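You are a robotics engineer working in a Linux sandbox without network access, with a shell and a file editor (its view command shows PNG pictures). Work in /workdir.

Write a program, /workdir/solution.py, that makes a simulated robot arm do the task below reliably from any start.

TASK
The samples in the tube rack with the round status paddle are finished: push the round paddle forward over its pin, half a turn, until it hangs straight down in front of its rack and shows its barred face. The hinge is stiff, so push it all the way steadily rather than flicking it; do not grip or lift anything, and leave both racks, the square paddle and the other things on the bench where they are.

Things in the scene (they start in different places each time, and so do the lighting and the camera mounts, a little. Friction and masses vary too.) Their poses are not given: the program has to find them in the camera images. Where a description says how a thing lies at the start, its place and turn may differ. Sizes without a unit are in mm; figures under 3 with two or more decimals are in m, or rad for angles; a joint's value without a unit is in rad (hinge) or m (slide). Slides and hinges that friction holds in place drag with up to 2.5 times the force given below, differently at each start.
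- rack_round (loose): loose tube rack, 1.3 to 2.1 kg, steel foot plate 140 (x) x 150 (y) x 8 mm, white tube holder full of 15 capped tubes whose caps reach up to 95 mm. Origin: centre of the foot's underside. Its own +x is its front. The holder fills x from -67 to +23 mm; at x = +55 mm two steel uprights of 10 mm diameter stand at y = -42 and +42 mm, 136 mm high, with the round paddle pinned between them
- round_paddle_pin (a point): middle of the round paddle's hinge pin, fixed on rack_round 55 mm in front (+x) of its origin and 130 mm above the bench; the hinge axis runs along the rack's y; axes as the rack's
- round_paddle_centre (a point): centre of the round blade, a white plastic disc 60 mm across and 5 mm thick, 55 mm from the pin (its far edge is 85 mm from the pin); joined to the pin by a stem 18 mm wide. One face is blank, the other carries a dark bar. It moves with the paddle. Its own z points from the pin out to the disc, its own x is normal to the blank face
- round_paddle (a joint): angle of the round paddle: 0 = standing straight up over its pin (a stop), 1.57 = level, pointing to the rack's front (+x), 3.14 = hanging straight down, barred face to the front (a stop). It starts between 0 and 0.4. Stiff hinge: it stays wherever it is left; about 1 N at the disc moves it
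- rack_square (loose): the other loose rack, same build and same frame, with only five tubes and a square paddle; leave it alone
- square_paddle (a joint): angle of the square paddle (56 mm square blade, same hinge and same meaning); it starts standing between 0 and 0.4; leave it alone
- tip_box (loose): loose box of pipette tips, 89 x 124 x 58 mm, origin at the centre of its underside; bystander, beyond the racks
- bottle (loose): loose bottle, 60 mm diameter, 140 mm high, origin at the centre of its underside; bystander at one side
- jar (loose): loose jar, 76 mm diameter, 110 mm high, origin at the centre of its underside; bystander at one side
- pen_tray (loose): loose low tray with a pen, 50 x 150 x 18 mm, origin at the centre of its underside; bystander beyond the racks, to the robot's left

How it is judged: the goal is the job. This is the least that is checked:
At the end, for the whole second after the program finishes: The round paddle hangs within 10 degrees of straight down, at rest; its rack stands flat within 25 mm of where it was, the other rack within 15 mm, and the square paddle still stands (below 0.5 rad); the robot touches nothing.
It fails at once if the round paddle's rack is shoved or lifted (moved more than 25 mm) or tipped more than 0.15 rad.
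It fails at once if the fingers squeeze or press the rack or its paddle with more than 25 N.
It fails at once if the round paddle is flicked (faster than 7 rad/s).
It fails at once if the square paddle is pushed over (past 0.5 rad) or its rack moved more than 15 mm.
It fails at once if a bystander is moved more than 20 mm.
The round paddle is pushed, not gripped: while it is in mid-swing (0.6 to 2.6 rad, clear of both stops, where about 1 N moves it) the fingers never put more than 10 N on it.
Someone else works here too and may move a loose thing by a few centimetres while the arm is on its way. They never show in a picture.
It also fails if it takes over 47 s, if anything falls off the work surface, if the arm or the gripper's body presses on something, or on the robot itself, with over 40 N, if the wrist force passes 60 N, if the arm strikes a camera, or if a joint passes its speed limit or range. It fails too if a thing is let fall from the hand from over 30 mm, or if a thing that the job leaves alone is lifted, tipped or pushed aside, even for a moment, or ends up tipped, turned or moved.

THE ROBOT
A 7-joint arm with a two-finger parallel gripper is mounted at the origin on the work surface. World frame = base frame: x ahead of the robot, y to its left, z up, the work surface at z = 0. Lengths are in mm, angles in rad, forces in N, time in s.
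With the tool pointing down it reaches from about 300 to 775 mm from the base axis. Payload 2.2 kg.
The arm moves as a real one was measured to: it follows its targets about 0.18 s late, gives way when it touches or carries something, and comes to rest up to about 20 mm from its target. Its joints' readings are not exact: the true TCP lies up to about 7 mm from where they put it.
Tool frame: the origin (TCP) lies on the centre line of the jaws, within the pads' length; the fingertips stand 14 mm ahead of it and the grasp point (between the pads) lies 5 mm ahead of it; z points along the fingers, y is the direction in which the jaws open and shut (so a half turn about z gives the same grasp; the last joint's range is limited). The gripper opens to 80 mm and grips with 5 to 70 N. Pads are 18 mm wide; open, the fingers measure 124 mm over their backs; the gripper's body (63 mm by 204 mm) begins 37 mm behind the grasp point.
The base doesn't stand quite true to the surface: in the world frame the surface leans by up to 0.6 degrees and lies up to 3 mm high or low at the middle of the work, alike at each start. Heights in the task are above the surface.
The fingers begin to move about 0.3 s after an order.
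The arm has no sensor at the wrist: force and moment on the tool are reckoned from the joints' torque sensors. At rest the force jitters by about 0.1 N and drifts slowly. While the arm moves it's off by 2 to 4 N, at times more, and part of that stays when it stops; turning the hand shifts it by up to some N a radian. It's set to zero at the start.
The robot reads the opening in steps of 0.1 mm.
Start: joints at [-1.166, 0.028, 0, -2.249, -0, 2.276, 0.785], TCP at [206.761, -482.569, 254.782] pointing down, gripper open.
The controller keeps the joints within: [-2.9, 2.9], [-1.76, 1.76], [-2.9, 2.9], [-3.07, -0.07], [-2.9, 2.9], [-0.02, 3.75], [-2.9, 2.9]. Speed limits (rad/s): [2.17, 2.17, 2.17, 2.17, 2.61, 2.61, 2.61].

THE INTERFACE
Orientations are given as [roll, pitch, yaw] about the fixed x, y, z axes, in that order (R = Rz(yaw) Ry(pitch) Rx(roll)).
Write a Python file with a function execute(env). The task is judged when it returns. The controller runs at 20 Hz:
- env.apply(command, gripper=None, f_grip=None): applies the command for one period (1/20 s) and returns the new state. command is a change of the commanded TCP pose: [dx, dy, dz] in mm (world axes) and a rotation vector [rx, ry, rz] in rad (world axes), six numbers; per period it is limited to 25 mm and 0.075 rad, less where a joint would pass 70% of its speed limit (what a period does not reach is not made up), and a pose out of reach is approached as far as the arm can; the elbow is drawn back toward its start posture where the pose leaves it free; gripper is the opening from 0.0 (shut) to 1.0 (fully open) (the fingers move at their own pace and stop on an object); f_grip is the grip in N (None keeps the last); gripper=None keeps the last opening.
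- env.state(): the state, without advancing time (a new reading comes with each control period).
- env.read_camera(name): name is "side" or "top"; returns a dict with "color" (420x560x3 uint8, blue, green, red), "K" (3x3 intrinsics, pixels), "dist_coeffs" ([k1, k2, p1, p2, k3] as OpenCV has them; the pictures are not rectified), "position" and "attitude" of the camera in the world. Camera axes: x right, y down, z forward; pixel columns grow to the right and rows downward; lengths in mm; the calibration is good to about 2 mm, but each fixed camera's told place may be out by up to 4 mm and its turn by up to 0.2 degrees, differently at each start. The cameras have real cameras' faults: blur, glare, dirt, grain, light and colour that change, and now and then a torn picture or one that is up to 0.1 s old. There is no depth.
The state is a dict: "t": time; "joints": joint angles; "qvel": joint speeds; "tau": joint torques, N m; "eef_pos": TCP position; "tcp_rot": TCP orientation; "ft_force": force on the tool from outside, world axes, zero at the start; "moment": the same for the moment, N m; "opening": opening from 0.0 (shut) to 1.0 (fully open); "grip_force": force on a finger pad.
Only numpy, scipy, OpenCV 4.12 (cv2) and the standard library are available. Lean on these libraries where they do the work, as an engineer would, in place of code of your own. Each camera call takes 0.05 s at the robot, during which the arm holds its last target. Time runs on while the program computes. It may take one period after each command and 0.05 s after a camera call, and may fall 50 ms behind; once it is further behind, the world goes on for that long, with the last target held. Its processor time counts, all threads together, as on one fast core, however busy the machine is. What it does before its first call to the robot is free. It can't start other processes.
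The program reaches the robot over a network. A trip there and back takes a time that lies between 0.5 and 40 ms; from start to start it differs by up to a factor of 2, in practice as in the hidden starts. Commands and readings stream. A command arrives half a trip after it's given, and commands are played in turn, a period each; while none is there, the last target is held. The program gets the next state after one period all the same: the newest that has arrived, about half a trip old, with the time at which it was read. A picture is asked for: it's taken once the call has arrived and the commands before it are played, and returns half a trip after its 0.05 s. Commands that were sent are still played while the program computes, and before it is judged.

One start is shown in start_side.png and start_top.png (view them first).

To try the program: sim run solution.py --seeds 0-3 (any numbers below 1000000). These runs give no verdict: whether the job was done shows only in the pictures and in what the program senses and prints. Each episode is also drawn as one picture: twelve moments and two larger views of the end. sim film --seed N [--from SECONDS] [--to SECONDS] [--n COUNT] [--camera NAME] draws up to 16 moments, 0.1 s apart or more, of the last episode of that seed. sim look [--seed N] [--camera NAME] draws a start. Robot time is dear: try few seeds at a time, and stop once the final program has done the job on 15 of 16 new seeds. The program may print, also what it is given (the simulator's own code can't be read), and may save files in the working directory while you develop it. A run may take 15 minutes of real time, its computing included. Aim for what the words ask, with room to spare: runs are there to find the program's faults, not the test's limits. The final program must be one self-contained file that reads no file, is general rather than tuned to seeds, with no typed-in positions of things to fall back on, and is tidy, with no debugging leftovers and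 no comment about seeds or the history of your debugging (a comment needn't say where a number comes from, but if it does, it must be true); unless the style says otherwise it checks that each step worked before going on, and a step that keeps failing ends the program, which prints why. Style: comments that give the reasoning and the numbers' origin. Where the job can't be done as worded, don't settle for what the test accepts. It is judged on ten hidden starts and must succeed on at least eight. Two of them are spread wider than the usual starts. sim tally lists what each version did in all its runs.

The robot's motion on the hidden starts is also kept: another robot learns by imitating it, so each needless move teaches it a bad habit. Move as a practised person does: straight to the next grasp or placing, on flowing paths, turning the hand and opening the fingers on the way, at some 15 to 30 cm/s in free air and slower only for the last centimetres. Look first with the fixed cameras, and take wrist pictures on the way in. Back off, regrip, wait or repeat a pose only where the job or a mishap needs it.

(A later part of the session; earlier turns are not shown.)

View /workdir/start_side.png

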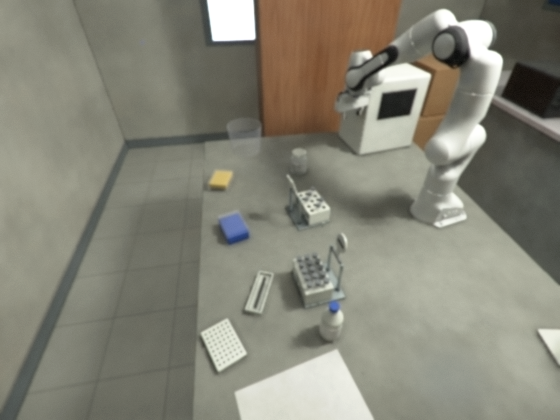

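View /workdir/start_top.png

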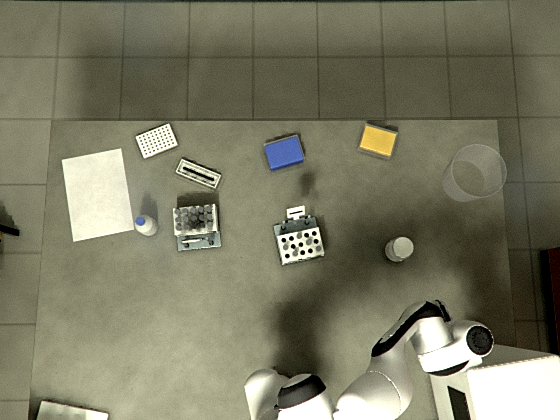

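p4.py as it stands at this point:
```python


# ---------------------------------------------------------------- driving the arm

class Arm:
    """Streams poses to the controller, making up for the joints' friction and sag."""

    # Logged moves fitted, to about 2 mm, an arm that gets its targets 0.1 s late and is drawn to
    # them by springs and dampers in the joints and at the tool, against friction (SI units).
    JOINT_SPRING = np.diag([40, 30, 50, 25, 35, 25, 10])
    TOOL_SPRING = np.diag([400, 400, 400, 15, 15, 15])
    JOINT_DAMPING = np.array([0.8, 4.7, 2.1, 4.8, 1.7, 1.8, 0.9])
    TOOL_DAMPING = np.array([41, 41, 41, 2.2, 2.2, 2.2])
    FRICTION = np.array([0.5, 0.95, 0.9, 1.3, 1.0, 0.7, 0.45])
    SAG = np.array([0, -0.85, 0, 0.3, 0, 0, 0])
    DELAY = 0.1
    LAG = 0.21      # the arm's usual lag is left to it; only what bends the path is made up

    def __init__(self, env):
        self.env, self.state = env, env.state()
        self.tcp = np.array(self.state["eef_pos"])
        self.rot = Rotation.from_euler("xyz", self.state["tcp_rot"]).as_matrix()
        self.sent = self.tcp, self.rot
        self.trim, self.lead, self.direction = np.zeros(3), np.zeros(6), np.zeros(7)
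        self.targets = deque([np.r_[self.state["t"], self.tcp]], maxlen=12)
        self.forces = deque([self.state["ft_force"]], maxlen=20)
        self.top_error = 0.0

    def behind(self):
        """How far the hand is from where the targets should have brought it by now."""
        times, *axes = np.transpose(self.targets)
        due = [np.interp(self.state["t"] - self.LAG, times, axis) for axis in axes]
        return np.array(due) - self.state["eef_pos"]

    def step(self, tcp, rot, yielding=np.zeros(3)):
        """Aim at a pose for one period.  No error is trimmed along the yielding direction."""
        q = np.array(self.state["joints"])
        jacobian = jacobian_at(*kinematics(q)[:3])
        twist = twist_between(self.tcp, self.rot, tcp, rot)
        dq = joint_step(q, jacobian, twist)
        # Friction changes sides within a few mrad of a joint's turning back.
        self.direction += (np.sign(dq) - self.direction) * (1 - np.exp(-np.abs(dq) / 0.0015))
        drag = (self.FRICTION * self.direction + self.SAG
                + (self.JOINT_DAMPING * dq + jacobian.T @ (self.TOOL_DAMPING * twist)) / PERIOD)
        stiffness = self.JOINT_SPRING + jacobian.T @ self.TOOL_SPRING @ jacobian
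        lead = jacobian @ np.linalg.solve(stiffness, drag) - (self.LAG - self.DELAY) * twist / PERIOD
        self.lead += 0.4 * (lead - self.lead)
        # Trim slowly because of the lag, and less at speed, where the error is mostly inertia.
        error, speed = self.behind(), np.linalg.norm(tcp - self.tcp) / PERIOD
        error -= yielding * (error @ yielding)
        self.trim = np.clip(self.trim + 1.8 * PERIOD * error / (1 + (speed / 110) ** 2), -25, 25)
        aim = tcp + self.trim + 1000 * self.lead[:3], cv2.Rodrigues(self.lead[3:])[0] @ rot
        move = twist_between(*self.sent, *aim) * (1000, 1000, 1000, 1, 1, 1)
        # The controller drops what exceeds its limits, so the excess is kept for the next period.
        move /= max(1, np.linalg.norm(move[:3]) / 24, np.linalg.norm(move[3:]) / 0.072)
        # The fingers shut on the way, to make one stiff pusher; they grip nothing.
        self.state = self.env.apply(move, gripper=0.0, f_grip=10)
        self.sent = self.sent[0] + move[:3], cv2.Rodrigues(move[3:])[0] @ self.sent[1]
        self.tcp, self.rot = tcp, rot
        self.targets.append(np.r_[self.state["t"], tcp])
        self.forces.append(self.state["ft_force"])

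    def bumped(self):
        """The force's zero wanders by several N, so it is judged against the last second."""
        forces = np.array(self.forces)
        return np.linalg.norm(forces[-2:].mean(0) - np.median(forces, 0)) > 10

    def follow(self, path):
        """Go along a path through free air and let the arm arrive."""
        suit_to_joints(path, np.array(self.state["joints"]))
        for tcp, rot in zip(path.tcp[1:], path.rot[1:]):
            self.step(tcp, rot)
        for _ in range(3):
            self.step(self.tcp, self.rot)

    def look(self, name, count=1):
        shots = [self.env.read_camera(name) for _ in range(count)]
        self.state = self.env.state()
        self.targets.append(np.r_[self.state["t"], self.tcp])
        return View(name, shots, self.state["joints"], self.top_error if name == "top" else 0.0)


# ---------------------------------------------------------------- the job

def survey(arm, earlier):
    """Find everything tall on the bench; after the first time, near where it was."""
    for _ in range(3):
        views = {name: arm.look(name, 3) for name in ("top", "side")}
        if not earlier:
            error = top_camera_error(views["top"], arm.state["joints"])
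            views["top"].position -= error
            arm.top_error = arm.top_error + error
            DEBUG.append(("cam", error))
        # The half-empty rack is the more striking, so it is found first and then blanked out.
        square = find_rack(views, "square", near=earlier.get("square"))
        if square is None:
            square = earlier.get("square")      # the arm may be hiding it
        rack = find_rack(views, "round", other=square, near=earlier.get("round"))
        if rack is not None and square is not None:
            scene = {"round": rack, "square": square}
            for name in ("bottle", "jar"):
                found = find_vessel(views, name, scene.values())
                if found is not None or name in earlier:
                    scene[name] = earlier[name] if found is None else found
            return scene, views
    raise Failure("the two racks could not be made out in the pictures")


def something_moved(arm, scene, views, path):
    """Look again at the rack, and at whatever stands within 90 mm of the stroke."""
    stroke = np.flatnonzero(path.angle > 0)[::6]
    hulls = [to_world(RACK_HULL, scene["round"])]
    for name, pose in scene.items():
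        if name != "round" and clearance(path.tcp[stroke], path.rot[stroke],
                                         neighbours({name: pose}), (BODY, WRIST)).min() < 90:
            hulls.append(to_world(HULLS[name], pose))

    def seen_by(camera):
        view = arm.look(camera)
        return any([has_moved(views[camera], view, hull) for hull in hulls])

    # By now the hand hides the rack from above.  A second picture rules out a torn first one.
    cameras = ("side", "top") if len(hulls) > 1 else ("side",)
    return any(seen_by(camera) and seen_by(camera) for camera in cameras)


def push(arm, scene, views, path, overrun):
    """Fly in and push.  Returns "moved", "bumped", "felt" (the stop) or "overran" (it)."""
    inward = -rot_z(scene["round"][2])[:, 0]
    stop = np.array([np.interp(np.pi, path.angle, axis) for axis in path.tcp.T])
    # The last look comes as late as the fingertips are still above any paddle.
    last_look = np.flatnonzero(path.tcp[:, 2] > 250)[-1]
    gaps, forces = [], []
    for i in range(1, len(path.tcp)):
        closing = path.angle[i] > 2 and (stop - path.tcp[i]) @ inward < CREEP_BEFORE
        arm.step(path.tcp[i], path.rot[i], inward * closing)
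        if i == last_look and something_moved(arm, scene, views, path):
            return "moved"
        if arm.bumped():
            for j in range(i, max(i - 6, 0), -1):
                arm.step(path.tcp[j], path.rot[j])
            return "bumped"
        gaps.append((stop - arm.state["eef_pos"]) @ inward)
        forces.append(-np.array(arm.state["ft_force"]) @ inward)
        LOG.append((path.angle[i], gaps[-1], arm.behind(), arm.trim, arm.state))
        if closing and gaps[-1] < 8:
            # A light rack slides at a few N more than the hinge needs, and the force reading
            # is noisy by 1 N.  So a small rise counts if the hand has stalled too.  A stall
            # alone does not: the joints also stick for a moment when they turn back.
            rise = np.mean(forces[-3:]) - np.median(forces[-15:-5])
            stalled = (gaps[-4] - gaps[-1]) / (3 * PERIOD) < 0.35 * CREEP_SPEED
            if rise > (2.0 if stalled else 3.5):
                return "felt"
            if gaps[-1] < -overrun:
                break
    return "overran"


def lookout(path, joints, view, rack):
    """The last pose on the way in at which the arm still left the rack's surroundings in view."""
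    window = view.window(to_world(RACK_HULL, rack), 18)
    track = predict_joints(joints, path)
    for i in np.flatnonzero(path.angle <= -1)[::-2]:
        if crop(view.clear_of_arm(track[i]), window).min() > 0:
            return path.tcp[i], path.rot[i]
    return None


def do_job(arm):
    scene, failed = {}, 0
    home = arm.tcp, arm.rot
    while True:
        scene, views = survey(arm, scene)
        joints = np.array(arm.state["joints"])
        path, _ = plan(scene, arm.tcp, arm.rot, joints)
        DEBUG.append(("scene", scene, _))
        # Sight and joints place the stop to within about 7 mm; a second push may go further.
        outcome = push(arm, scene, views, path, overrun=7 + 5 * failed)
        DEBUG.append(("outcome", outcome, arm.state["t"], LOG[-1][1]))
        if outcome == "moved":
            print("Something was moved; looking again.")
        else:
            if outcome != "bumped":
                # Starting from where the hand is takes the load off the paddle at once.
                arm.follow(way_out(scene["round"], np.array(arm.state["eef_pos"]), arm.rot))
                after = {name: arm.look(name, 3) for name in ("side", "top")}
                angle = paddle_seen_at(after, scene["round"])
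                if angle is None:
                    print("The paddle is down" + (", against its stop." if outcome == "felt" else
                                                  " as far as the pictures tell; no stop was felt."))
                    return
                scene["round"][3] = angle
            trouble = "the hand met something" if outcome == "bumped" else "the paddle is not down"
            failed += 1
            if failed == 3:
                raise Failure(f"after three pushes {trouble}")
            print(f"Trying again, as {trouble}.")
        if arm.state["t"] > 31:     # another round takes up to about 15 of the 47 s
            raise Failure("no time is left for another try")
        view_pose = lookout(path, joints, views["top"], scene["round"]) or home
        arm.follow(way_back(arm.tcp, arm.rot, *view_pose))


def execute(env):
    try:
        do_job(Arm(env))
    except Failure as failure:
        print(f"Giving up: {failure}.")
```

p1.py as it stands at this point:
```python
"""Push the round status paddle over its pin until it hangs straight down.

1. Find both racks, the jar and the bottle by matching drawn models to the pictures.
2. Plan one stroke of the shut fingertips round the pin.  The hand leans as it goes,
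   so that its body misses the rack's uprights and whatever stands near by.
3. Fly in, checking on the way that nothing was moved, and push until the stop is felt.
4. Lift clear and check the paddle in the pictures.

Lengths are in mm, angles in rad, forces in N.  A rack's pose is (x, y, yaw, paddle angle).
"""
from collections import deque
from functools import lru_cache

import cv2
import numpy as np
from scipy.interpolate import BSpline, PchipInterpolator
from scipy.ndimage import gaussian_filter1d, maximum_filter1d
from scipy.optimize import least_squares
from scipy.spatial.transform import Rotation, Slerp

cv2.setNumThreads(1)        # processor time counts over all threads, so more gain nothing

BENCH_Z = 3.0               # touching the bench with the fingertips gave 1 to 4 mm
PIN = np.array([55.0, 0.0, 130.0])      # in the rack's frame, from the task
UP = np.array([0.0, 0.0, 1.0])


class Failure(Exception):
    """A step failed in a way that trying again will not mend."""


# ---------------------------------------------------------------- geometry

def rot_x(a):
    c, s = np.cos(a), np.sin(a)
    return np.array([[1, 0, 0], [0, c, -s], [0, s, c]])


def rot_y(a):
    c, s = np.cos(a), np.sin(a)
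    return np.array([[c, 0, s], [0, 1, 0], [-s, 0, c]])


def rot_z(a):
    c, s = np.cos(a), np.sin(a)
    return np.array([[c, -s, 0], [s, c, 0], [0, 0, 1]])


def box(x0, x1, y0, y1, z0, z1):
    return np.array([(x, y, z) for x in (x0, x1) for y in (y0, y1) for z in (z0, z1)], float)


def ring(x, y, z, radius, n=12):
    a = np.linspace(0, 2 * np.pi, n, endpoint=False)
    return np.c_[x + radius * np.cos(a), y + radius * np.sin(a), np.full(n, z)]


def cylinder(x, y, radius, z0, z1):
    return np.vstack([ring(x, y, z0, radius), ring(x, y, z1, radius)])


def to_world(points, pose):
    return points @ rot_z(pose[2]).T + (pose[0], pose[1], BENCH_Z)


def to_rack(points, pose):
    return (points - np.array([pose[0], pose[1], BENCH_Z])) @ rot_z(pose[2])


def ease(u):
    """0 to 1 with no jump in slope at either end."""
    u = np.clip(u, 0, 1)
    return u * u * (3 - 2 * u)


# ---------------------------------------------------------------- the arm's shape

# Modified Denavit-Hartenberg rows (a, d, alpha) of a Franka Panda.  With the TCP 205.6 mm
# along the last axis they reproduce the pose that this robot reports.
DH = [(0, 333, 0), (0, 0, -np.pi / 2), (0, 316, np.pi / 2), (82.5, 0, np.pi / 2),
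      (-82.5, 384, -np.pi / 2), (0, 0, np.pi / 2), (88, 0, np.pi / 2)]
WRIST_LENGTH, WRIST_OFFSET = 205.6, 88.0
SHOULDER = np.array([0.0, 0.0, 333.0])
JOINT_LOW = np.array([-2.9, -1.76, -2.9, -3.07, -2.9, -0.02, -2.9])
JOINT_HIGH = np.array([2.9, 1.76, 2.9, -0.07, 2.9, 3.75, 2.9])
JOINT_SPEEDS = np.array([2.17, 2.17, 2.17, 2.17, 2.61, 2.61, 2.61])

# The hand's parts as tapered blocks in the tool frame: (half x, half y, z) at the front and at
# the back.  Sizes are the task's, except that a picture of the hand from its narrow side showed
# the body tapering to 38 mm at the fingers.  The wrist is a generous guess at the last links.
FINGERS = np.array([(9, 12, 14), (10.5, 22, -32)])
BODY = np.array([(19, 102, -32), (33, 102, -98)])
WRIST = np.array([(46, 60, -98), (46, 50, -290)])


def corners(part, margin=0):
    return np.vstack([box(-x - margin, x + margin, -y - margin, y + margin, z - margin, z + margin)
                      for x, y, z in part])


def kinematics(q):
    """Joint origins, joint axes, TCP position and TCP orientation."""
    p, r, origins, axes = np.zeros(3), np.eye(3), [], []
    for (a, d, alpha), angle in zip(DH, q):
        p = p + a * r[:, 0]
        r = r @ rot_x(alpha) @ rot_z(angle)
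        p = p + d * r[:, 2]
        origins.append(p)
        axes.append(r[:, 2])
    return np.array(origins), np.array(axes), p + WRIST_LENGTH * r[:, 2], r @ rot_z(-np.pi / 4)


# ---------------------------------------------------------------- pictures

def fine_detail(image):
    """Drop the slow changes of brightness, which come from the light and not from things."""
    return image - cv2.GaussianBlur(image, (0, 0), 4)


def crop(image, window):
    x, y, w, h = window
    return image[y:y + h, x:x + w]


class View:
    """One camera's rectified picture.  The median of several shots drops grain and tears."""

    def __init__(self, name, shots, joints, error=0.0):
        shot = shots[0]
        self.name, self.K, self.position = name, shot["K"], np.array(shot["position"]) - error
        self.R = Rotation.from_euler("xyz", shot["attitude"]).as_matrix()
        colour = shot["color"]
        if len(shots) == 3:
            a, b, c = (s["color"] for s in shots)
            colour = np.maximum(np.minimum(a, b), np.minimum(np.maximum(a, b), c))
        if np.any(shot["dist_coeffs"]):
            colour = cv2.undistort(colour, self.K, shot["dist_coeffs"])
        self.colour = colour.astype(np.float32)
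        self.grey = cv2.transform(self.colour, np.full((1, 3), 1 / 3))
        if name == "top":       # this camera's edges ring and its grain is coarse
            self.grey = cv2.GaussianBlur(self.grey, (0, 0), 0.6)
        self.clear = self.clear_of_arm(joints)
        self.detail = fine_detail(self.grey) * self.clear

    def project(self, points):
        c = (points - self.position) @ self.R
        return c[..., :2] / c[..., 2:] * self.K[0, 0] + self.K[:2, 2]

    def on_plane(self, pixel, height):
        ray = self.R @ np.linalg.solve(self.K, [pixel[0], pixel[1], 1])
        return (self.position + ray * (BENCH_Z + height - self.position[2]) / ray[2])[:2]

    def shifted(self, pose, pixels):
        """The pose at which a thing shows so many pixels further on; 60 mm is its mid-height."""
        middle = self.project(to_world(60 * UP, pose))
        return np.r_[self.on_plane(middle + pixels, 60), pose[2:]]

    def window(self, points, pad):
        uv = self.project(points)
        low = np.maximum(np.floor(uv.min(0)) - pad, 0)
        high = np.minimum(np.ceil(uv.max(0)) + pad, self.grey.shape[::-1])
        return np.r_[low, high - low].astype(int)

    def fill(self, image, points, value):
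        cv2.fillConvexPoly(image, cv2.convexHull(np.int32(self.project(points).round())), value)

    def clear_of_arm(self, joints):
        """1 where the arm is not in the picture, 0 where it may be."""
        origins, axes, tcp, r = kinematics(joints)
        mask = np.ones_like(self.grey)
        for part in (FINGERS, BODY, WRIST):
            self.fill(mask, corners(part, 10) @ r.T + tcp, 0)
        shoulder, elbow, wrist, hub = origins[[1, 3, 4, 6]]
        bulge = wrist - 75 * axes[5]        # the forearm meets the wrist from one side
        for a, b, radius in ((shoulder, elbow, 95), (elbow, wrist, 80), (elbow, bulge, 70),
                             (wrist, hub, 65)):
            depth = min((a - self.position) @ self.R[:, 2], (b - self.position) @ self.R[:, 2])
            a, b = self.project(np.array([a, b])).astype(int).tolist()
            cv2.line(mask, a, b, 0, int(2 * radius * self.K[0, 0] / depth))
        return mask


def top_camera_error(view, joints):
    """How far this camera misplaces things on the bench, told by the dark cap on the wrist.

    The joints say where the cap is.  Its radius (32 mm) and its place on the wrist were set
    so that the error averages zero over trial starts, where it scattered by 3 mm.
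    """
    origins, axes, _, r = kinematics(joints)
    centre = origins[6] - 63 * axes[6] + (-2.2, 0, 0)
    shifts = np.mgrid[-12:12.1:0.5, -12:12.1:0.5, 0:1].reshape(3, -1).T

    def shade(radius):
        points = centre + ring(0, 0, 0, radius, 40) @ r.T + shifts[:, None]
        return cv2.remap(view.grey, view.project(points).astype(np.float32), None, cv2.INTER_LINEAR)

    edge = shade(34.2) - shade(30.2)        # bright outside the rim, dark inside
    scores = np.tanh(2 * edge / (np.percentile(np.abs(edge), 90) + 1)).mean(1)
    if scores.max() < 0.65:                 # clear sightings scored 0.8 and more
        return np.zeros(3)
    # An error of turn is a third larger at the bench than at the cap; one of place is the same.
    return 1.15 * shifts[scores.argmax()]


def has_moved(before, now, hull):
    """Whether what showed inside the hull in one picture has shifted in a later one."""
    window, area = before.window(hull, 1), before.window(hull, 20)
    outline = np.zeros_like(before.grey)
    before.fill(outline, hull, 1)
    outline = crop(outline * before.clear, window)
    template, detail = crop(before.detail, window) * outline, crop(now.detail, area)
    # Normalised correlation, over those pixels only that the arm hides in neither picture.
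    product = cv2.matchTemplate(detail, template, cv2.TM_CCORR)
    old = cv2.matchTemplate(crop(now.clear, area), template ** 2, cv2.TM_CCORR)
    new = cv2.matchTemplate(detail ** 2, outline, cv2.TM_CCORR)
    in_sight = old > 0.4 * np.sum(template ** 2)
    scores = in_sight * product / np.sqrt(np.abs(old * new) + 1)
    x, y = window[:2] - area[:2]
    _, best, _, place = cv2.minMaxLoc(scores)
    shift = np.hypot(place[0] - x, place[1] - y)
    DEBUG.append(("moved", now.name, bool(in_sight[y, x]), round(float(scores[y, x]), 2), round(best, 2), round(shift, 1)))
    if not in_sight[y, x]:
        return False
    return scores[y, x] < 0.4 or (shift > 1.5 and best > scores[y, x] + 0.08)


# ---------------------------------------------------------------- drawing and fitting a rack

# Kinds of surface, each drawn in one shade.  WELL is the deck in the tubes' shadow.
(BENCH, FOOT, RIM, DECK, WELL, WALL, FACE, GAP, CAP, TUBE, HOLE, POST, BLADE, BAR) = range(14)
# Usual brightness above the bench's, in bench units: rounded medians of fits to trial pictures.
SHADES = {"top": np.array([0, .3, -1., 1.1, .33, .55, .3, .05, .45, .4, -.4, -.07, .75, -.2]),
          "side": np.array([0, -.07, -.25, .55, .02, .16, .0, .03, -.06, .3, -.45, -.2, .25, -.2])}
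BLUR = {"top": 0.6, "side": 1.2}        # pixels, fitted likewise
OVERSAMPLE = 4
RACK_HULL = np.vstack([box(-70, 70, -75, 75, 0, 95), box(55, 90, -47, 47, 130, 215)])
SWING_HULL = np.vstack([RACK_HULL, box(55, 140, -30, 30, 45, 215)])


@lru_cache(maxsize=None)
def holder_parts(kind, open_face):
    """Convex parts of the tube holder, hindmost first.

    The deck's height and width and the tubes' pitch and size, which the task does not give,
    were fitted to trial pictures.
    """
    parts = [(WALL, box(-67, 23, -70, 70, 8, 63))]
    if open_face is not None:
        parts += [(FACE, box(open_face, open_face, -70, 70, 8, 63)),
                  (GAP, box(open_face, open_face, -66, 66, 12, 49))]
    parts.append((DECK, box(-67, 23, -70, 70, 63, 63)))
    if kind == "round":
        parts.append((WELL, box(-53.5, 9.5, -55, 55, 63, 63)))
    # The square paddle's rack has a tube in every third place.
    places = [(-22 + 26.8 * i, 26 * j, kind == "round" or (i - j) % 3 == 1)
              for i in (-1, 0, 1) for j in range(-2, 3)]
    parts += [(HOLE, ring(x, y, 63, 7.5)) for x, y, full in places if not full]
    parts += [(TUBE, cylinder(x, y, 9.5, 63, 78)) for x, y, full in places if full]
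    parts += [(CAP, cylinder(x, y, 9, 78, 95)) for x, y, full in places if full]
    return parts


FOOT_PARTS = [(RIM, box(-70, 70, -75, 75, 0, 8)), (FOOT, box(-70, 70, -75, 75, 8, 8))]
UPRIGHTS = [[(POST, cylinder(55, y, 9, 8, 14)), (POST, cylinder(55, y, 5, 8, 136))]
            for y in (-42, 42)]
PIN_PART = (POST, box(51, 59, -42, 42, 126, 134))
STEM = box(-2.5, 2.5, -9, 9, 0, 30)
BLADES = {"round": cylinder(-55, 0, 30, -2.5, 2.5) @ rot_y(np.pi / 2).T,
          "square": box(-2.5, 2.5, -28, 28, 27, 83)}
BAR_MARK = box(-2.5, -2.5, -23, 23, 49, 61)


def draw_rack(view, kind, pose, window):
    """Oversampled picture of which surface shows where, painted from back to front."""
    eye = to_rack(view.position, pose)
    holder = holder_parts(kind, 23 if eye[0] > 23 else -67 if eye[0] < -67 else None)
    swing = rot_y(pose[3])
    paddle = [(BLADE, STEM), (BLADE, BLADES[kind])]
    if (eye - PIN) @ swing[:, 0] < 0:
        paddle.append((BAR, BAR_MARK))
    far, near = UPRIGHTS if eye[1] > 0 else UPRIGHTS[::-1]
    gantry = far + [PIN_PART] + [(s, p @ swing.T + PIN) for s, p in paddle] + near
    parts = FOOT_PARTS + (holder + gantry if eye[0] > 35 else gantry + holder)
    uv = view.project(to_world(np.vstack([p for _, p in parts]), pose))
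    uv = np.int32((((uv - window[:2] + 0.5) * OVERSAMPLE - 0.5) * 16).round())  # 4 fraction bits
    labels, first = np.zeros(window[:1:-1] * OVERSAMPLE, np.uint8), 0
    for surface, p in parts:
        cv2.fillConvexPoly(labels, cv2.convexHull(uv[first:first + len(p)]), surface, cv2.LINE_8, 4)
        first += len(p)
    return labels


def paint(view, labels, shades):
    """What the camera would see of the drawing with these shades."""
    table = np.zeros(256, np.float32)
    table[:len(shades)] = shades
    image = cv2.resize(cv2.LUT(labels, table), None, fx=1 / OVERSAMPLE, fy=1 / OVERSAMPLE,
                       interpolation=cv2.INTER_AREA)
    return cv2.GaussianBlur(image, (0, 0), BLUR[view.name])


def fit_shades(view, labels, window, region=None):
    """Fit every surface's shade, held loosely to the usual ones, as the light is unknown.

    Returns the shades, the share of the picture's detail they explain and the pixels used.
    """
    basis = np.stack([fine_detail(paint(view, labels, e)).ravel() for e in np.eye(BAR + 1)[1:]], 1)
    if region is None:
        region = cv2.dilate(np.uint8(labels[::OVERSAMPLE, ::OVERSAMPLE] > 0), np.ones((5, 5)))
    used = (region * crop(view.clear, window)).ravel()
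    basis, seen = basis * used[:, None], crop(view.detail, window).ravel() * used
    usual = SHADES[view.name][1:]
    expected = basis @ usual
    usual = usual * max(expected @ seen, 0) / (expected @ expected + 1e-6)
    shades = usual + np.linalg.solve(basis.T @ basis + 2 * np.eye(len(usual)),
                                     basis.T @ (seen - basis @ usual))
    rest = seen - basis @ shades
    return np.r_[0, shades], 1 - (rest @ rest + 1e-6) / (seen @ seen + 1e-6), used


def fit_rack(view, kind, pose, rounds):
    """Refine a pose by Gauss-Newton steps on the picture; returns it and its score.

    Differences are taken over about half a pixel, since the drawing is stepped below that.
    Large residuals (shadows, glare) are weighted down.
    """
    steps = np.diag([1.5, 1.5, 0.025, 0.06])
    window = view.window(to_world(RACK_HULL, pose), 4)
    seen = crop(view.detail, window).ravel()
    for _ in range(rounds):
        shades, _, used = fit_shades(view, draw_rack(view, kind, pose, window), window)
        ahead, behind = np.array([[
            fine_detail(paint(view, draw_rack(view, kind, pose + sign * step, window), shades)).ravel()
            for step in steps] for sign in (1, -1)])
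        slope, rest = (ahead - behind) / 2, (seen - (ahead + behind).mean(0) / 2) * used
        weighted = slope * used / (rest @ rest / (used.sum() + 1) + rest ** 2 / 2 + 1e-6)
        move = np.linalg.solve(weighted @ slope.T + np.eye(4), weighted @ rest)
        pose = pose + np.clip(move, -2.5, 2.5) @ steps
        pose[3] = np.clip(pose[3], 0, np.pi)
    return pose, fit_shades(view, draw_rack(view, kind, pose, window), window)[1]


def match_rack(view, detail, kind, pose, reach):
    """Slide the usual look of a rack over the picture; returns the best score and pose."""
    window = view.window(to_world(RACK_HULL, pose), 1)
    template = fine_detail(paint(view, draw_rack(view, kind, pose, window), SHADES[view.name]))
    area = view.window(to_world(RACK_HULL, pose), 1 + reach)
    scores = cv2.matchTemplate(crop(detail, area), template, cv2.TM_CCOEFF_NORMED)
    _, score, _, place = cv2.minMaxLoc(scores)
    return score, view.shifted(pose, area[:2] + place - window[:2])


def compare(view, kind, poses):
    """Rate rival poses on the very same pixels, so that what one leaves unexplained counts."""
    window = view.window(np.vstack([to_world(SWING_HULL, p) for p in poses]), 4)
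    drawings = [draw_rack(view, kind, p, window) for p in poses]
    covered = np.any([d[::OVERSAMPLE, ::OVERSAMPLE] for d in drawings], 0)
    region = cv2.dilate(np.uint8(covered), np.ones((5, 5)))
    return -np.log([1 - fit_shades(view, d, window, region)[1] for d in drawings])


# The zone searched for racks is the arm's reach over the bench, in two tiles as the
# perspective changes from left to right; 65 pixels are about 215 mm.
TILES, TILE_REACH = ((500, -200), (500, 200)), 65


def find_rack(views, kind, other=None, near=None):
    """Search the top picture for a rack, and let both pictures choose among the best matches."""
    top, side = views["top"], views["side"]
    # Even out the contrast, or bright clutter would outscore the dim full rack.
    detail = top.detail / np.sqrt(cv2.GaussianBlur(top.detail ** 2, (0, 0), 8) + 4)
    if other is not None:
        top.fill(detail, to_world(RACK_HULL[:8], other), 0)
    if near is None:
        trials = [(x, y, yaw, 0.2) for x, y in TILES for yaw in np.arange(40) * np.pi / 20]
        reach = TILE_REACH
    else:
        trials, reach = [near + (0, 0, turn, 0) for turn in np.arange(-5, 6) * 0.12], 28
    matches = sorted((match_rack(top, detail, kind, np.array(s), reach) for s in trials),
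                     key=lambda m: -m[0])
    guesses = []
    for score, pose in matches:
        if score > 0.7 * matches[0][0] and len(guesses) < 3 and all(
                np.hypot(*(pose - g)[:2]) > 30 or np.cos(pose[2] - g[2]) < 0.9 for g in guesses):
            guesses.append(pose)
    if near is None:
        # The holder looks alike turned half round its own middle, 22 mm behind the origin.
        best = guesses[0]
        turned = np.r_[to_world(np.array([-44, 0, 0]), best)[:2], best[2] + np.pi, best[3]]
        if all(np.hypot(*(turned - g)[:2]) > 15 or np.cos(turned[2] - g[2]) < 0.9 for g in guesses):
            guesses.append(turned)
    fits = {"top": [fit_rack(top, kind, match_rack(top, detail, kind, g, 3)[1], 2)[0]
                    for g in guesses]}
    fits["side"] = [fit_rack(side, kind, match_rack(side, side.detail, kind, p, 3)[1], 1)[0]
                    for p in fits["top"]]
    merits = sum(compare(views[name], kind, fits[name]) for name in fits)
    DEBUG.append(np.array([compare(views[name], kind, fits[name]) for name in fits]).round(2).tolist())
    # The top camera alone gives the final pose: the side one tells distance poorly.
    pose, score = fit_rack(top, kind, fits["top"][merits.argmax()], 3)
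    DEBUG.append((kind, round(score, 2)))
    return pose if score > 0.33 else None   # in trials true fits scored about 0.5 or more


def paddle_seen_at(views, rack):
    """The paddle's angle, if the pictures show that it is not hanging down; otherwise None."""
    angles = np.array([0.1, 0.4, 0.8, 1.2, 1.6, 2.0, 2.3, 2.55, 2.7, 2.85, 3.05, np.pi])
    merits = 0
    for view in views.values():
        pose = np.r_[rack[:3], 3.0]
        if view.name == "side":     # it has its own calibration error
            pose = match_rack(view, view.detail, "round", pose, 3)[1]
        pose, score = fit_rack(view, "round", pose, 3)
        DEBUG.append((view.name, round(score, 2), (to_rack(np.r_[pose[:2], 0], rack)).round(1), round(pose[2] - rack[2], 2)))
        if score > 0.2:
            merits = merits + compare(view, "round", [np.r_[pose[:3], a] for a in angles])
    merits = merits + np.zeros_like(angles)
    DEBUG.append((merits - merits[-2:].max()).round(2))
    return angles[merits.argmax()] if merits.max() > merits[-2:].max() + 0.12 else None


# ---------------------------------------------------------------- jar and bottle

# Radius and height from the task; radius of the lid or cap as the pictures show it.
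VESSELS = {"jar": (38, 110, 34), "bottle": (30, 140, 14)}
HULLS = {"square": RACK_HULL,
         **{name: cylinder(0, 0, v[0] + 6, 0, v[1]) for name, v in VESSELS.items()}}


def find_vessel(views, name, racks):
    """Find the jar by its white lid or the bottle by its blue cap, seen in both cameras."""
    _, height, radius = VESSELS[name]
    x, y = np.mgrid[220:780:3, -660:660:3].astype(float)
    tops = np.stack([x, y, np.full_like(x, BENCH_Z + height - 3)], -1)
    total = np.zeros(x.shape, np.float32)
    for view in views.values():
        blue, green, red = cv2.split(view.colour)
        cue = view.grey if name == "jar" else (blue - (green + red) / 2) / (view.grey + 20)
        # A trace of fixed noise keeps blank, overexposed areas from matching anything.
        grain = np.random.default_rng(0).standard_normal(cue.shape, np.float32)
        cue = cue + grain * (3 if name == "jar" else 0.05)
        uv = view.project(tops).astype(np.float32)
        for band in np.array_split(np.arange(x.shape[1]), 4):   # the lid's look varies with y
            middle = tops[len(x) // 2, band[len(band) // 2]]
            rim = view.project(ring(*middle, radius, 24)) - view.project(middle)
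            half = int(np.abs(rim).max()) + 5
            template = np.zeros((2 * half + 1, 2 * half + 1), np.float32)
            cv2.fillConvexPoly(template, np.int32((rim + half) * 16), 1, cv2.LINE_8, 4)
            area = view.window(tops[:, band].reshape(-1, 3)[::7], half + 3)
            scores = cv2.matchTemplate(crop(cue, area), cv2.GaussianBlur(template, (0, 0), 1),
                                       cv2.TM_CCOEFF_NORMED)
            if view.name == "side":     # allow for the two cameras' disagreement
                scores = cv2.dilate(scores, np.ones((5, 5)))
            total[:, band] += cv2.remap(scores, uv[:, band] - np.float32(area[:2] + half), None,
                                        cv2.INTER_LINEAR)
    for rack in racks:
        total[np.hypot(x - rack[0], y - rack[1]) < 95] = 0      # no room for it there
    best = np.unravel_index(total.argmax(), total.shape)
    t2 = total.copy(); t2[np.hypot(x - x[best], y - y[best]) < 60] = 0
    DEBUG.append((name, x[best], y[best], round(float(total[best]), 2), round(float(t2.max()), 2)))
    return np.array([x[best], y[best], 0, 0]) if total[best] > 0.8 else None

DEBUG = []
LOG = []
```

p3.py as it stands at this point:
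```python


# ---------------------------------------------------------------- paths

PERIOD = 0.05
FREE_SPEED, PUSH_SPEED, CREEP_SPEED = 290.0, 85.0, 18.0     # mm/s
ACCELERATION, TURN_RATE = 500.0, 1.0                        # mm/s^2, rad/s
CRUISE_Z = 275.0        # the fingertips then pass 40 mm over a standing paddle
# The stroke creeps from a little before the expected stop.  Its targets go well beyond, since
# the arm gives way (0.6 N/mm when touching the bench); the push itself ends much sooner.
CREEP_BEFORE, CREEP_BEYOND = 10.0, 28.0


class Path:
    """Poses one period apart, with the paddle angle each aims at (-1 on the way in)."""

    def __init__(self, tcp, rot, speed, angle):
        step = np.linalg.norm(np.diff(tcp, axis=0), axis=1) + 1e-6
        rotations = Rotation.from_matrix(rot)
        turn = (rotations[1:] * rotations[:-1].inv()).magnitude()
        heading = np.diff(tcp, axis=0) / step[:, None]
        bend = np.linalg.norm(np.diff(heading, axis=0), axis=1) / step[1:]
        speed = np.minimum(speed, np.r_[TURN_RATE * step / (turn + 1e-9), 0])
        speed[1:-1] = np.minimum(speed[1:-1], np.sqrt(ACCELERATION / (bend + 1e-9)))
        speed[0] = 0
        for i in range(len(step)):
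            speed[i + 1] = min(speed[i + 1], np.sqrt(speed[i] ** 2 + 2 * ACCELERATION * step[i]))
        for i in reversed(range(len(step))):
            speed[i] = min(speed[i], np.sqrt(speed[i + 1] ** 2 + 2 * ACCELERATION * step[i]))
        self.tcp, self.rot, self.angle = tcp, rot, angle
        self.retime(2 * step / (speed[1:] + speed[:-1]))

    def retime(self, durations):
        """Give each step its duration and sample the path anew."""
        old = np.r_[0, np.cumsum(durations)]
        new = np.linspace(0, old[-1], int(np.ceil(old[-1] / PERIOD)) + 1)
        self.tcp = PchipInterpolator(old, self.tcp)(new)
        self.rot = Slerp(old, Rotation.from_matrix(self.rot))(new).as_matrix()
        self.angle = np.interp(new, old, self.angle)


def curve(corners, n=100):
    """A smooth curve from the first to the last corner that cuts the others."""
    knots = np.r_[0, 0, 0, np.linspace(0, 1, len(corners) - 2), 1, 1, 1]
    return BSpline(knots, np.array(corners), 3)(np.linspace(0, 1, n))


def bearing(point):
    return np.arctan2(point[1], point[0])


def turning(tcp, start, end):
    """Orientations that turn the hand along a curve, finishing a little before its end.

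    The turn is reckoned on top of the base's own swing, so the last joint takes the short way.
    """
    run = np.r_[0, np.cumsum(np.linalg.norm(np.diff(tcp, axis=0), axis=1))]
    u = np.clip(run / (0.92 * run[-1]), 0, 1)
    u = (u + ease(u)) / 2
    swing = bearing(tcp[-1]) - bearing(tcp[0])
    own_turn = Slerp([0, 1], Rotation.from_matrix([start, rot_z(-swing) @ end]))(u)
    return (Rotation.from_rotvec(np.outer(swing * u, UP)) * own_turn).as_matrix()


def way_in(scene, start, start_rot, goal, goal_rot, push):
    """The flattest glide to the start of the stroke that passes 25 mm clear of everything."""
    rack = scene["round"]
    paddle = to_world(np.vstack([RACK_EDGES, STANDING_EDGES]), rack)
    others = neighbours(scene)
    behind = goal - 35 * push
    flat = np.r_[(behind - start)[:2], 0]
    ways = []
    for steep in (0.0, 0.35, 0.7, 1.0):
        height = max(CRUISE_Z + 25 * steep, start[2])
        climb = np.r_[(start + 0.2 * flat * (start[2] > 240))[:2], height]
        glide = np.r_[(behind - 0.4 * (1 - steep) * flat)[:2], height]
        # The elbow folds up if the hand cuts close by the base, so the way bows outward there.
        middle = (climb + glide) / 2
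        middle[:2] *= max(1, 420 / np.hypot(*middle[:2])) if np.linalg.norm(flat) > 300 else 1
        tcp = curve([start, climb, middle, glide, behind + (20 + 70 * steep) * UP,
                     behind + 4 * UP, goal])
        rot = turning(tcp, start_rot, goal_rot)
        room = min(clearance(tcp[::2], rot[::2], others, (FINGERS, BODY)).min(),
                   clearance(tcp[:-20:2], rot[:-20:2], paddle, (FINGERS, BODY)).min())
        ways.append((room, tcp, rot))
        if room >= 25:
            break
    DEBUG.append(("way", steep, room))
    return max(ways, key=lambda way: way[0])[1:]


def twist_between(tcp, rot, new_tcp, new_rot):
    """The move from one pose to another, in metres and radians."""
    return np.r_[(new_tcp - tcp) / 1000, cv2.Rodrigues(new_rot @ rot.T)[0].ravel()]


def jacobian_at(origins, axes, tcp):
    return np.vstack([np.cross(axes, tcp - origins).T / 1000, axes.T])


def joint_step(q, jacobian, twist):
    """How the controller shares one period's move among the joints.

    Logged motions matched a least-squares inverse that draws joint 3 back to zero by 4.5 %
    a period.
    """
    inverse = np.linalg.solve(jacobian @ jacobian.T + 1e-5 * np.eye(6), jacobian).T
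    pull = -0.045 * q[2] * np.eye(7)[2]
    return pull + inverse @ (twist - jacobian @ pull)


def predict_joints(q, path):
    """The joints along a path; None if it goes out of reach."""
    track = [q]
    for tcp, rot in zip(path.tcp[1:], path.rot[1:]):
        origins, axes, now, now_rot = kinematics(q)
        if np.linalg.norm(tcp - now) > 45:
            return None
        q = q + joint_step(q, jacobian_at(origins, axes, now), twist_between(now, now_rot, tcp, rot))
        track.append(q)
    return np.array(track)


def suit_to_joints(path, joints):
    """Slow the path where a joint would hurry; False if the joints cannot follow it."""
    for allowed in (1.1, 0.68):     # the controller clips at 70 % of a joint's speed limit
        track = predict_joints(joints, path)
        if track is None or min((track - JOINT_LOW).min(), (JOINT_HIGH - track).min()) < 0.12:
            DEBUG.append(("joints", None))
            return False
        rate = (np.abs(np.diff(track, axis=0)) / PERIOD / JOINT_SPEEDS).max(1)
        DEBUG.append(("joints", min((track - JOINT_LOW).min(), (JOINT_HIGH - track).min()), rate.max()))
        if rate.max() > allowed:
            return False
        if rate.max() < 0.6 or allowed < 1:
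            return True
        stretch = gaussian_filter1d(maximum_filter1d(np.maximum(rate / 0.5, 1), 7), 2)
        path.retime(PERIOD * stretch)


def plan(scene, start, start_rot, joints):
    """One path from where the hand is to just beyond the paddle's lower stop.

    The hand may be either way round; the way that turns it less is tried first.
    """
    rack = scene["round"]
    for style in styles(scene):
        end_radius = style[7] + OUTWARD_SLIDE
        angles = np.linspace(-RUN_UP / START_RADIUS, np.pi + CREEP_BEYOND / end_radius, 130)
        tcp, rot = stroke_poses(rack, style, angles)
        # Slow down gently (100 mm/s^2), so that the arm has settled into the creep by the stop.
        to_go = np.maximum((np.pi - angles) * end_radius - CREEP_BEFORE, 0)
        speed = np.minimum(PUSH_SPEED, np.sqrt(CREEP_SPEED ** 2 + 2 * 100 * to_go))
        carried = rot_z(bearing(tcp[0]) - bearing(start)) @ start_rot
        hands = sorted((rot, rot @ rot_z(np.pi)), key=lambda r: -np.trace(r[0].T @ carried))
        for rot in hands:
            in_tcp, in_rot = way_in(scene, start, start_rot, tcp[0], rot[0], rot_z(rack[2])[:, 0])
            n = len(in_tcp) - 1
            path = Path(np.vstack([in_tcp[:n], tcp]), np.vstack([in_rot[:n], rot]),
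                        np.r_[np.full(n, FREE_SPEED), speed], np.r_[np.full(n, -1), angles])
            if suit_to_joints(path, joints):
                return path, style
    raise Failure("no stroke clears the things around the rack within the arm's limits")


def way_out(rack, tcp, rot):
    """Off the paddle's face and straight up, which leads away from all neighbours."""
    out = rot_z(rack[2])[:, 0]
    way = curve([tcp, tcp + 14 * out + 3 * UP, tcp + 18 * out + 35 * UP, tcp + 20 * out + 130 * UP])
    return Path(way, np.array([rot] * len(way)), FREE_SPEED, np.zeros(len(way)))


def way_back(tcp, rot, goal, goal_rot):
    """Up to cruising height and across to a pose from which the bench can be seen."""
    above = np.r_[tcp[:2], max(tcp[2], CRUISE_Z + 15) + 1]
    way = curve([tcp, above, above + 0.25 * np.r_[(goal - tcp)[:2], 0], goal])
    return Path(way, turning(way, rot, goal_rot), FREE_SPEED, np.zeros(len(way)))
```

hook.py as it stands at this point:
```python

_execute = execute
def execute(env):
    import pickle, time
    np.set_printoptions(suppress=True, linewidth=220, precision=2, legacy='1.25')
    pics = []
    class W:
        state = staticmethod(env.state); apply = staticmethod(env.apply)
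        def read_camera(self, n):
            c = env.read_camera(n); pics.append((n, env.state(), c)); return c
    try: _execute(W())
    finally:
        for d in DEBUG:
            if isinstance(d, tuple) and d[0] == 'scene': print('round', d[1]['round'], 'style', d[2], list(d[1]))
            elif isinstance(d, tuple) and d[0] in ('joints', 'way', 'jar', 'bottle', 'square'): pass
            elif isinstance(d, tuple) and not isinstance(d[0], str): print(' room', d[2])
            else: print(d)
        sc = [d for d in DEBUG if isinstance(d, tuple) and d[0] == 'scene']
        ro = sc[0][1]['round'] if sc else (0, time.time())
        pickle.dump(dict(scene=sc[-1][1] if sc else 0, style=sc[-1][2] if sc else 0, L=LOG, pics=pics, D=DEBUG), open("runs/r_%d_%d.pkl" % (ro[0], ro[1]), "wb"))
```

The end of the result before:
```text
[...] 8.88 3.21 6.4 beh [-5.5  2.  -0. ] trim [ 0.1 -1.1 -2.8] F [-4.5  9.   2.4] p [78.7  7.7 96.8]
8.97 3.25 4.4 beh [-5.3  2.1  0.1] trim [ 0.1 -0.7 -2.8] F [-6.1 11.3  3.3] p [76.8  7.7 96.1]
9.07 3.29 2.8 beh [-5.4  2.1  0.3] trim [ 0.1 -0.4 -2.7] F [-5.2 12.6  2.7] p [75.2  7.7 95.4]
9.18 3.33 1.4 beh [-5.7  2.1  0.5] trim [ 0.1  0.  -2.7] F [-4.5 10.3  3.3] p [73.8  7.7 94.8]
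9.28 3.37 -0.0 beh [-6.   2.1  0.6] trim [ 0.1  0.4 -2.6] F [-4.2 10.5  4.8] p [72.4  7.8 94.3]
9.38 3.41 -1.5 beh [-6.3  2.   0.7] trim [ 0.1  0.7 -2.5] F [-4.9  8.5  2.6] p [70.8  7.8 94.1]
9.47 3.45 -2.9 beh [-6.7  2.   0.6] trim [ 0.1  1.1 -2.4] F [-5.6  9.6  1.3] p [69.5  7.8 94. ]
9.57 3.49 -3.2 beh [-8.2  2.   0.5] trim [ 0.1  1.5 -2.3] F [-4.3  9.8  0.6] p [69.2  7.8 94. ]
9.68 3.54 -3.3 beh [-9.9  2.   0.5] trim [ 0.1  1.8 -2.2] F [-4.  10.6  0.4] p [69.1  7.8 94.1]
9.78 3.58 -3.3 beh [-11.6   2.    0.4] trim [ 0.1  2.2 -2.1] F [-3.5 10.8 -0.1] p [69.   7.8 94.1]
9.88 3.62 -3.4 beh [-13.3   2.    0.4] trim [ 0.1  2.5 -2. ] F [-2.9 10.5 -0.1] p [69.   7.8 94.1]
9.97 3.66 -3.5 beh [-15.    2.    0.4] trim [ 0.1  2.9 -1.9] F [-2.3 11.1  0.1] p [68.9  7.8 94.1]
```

```bash
cd /workdir; python3 - <<'E'
s=open('p4.py').read()
s=s.replace('''                found = find_vessel(views, name, scene.values())
                if found is not None or name in earlier:
                    scene[name] = earlier[name] if found is None else found
''','''                found = find_vessel(views, name, scene.values(), near=earlier.get(name))
                if found is not None or name in earlier:
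                    scene[name] = earlier[name] if found is None else found
                else:
                    print(f"No {name} seen on the bench.")
''').replace("(2.0 if stalled else 3.5)","(1.5 if stalled else 3.5)").replace("gaps[-1] < 8:","gaps[-1] < 6:").replace("overrun=7 + 5 * failed","overrun=9 + 5 * failed").replace("Sight and joints place the stop to within about 7 mm;","In trials the stop was met within about 6 mm of its place;")
open('p4.py','w').write(s)
s=open('p1.py').read()
s=s.replace("def find_vessel(views, name, racks):","def find_vessel(views, name, taken, near=None):").replace('''    for rack in racks:
        total[np.hypot(x - rack[0], y - rack[1]) < 95] = 0      # no room for it there
''','''    for other in taken:
        total[np.hypot(x - other[0], y - other[1]) < 65] = 0
    if near is not None:
        total[np.hypot(x - near[0], y - near[1]) > 80] = 0
''').replace("if total[best] > 0.8 else None","if total[best] > 1.1 else None")
open('p1.py','w').write(s)
s=open('p3.py').read().replace("CREEP_BEYOND = 10.0, 28.0","CREEP_BEYOND = 7.0, 30.0");open('p3.py','w').write(s)
s=open('hook.py').read().replace("'jar', 'bottle', 'square')","'square') or isinstance(d,list)").replace("            elif isinstance(d, tuple) and d[0] in ('joints'","            elif isinstance(d, tuple) and d[0]=='moved' and d[5]<1.5 and d[3]>.85: pass\n            elif isinstance(d, tuple) and d[0] in ('joints'");open('hook.py','w').write(s)
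E
cat p1.py p2.py p3.py p4.py hook.py > dev.py;  sim run dev.py --seeds 4-11 | grep -v drawn
```

```text
seed 4: ran (15.02 s, 0.79 s of it while the program computed)
  peaks (forces smoothed over 0.04 s; joint_speed as a share of its limit): {'wrist_N': 3.45, 'joint_speed': 0.27}
  printed:
    Something was moved; looking again.
    The paddle is down, against its stop.
    ('cam', array([-4.6,  0. ,  0. ]))
    ('round', 0.71)
    ('bottle', 610.0, -456.0, 1.72, 0.71)
    ('jar', 589.0, 432.0, 1.52, 0.8)
     room [  9.88 140.5   33.52 102.6 ]
    round [524.94 215.99   5.69   0.18] style [ 0.3   0.    0.   60.    0.48  0.    0.   62.    0.  ] ['round', 'square', 'bottle', 'jar']
    ('moved', 'side', True, 0.36, 0.36, 0.0)
    ('moved', 'side', True, 0.37, 0.37, 0.0)
    ('outcome', 'moved', 3.4333, -42.75609589827515)
    ('round', 0.72)
    ('bottle', 610.0, -456.0, 1.74, 0.43)
    ('jar', 592.0, 432.0, 1.59, 0.34)
     room [  9.88 140.23  33.52 102.42]
    round [525.55 216.03   5.68   0.17] style [ 0.3   0.    0.   60.    0.48  0.    0.   62.    0.  ] ['round', 'square', 'bottle', 'jar']
    ('moved', 'side', True, 0.7, 0.7, 0.0)
    ('outcome', 'felt', 11.9333, -0.08609485350265834)
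    ('side', 0.55, array([-3. ,  1.2, -3. ]), 0.03)
    ('top', 0.83, array([-0.1,  0.4, -3. ]), 0.02)
    [-0.15 -0.15 -0.15 -0.15 -0.15 -0.15 -0.15 -0.15 -0.14 -0.13 -0.14  0.  ]
seed 5: ran (10.92 s, 0.7 s of it while the program computed)
  peaks (forces smoothed over 0.04 s; joint_speed as a share of its limit): {'wrist_N': 5.08, 'joint_speed': 0.29}
  printed:
    The paddle is down, against its stop.
    ('cam', array([-1.72,  0.57,  0.  ]))
    ('round', 0.6)
    ('bottle', 610.0, 456.0, 1.84, 0.74)
    ('jar', 529.0, -429.0, 1.65, 0.92)
     room [  9.88 119.14  33.52 233.85]
    round [ 460.29 -248.23    1.16    0.21] style [ 0.3   0.    0.   60.    0.48  0.    0.   62.    0.  ] ['round', 'square', 'bottle', 'jar']
    ('outcome', 'felt', 7.8167, -2.9961434786966317)
    ('side', 0.63, array([ 1.3, -0.4, -3. ]), 0.0)
    ('top', 0.66, array([-0.2, -0.3, -3. ]), -0.01)
    [-0.25 -0.25 -0.25 -0.27 -0.25 -0.22 -0.39 -0.37 -0.35 -0.25  0.   -0.03]
seed 6: ran (11.03 s, 0.55 s of it while the program computed)
  peaks (forces smoothed over 0.04 s; joint_speed as a share of its limit): {'wrist_N': 5.2, 'joint_speed': 0.32}
  printed:
    The paddle is down, against its stop.
    ('cam', array([ 0.57, -5.17,  0.  ]))
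    ('round', 0.63)
    ('bottle', 436.0, -375.0, 1.73, 0.67)
    ('jar', 616.0, 474.0, 1.52, 0.93)
     room [  9.88 104.58  33.52 108.96]
    round [465.8  256.69   6.02   0.2 ] style [ 0.3   0.    0.   60.    0.48  0.    0.   62.    0.  ] ['round', 'square', 'bottle', 'jar']
    ('outcome', 'felt', 7.9417, 5.977493845391509)
    ('side', 0.39, array([ 2.4,  0.5, -3. ]), -0.01)
    ('top', 0.84, array([-0.5,  1. , -3. ]), 0.0)
    [-0.01 -0.01 -0.02 -0.01 -0.01 -0.02 -0.03 -0.02 -0.01  0.01  0.   -0.  ]
seed 7: ran (11.0 s, 0.88 s of it while the program computed)
  peaks (forces smoothed over 0.04 s; joint_speed as a share of its limit): {'wrist_N': 4.88, 'joint_speed': 0.27}
  printed:
    The paddle is down, against its stop.
    ('cam', array([-0.57, -4.02,  0.  ]))
    ('round', 0.57)
    ('bottle', 463.0, 411.0, 1.88, 0.7)
    ('jar', 604.0, -399.0, 1.71, 0.79)
     room [  2.81  17.52  44.95 175.18]
    round [ 551.87 -109.9     1.3     0.2 ] style [-0.04  0.09  0.02 41.55  0.29  0.21  0.03 36.72 -0.9 ] ['round', 'square', 'bottle', 'jar']
    ('outcome', 'felt', 7.925, -5.643901444596508)
    ('side', 0.38, array([ 1.4,  0.6, -3. ]), -0.03)
    ('top', 0.51, array([ 0.7, -0.5, -3. ]), -0.01)
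    [-0.1  -0.09 -0.08 -0.1  -0.01 -0.06 -0.07 -0.07 -0.06 -0.05 -0.    0.  ]
seed 8: ran (10.39 s, 0.52 s of it while the program computed)
  peaks (forces smoothed over 0.04 s; joint_speed as a share of its limit): {'wrist_N': 4.33, 'joint_speed': 0.39}
  printed:
    The paddle is down, against its stop.
    ('cam', array([-0.57, -2.88,  0.  ]))
    ('round', 0.63)
    ('bottle', 457.0, 459.0, 1.87, 0.7)
    ('jar', 520.0, -432.0, 1.72, 0.78)
     room [  6.09  20.93  18.41 195.54]
    round [429.37 118.21   5.62   0.17] style [-0.27 -0.26 -0.05 52.2   0.4  -0.28  0.02 51.56  7.99] ['round', 'square', 'bottle', 'jar']
    ('moved', 'side', True, 0.85, 0.85, 0.0)
    ('moved', 'top', True, 0.63, 0.63, 0.0)
    ('outcome', 'felt', 7.3833, 3.692088291973984)
    ('side', 0.17, array([ 10.4, -10.5,  -3. ]), -0.05)
    ('top', 1.0, array([-0.1,  0. , -3. ]), 0.0)
    [0. 0. 0. 0. 0. 0. 0. 0. 0. 0. 0. 0.]
seed 9: ran (10.92 s, 0.54 s of it while the program computed)
  peaks (forces smoothed over 0.04 s; joint_speed as a share of its limit): {'wrist_N': 4.44, 'joint_speed': 0.29}
  printed:
    The paddle is down, against its stop.
    ('cam', array([5.75, 0.57, 0.  ]))
    ('round', 0.64)
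    ('bottle', 568.0, -462.0, 1.64, 0.59)
    ('jar', 613.0, 426.0, 1.45, 0.92)
     room [  9.88  64.1   33.52 223.86]
    round [ 575.8  -214.      3.77    0.38] style [ 0.3   0.    0.   60.    0.48  0.    0.   62.    0.  ] ['round', 'square', 'bottle', 'jar']
    ('moved', 'top', False, -0.0, 0.0, 26.9)
    ('outcome', 'felt', 7.8083, -1.6342045204764284)
    ('side', 0.78, array([-9.7, -3.3, -3. ]), -0.0)
    ('top', 0.7, array([-0.1,  0.5, -3. ]), 0.01)
    [-0.03 -0.04 -0.04 -0.03 -0.03 -0.03 -0.03 -0.03 -0.03 -0.02  0.   -0.  ]
seed 10: ran (10.47 s, 0.56 s of it while the program computed)
  peaks (forces smoothed over 0.04 s; joint_speed as a share of its limit): {'wrist_N': 4.37, 'joint_speed': 0.27}
  printed:
    The paddle is down, against its stop.
    ('cam', array([-0.57,  0.  ,  0.  ]))
    ('round', 0.62)
    ('bottle', 559.0, -450.0, 1.74, 0.67)
    ('jar', 580.0, 462.0, 1.55, 0.94)
     room [  9.88 137.38  33.52 119.75]
    round [465.18 122.9    0.49   0.14] style [ 0.3   0.    0.   60.    0.48  0.    0.   62.    0.  ] ['round', 'square', 'bottle', 'jar']
    ('outcome', 'felt', 7.375, 2.167656473622306)
    ('side', 0.61, array([ 3. ,  3.2, -3. ]), 0.02)
    ('top', 0.79, array([ 1. ,  0.3, -3. ]), -0.0)
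    [-0.14 -0.14 -0.14 -0.16 -0.15 -0.16 -0.16 -0.14 -0.13 -0.11 -0.09  0.  ]
seed 11: ran (10.96 s, 0.71 s of it while the program computed)
  peaks (forces smoothed over 0.04 s; joint_speed as a share of its limit): {'wrist_N': 4.2, 'joint_speed': 0.34}
  printed:
    The paddle is down, against its stop.
    ('cam', array([0., 0., 0.]))
    ('round', 0.66)
    ('bottle', 580.0, -387.0, 1.77, 0.61)
    ('jar', 436.0, 378.0, 1.59, 1.12)
     room [  9.88  46.12  33.52 168.57]
    round [345.08 268.91   5.56   0.23] style [ 0.3   0.    0.   60.    0.48  0.    0.   62.    0.  ] ['round', 'square', 'bottle', 'jar']
    ('moved', 'side', True, 0.66, 0.66, 0.0)
    ('moved', 'side', True, 0.65, 0.65, 0.0)
    ('moved', 'top', True, 0.59, 0.59, 0.0)
    ('outcome', 'felt', 7.8667, 5.960541358056416)
    ('side', 0.56, array([ 9.5, -0.4, -3. ]), 0.02)
    ('top', 0.92, array([-0.4, -0.4, -3. ]), -0.01)
    [-0.01 -0.01 -0.01 -0.01 -0.01 -0.01 -0.01 -0.01 -0.01 -0.01 -0.    0.  ]
8 run
```

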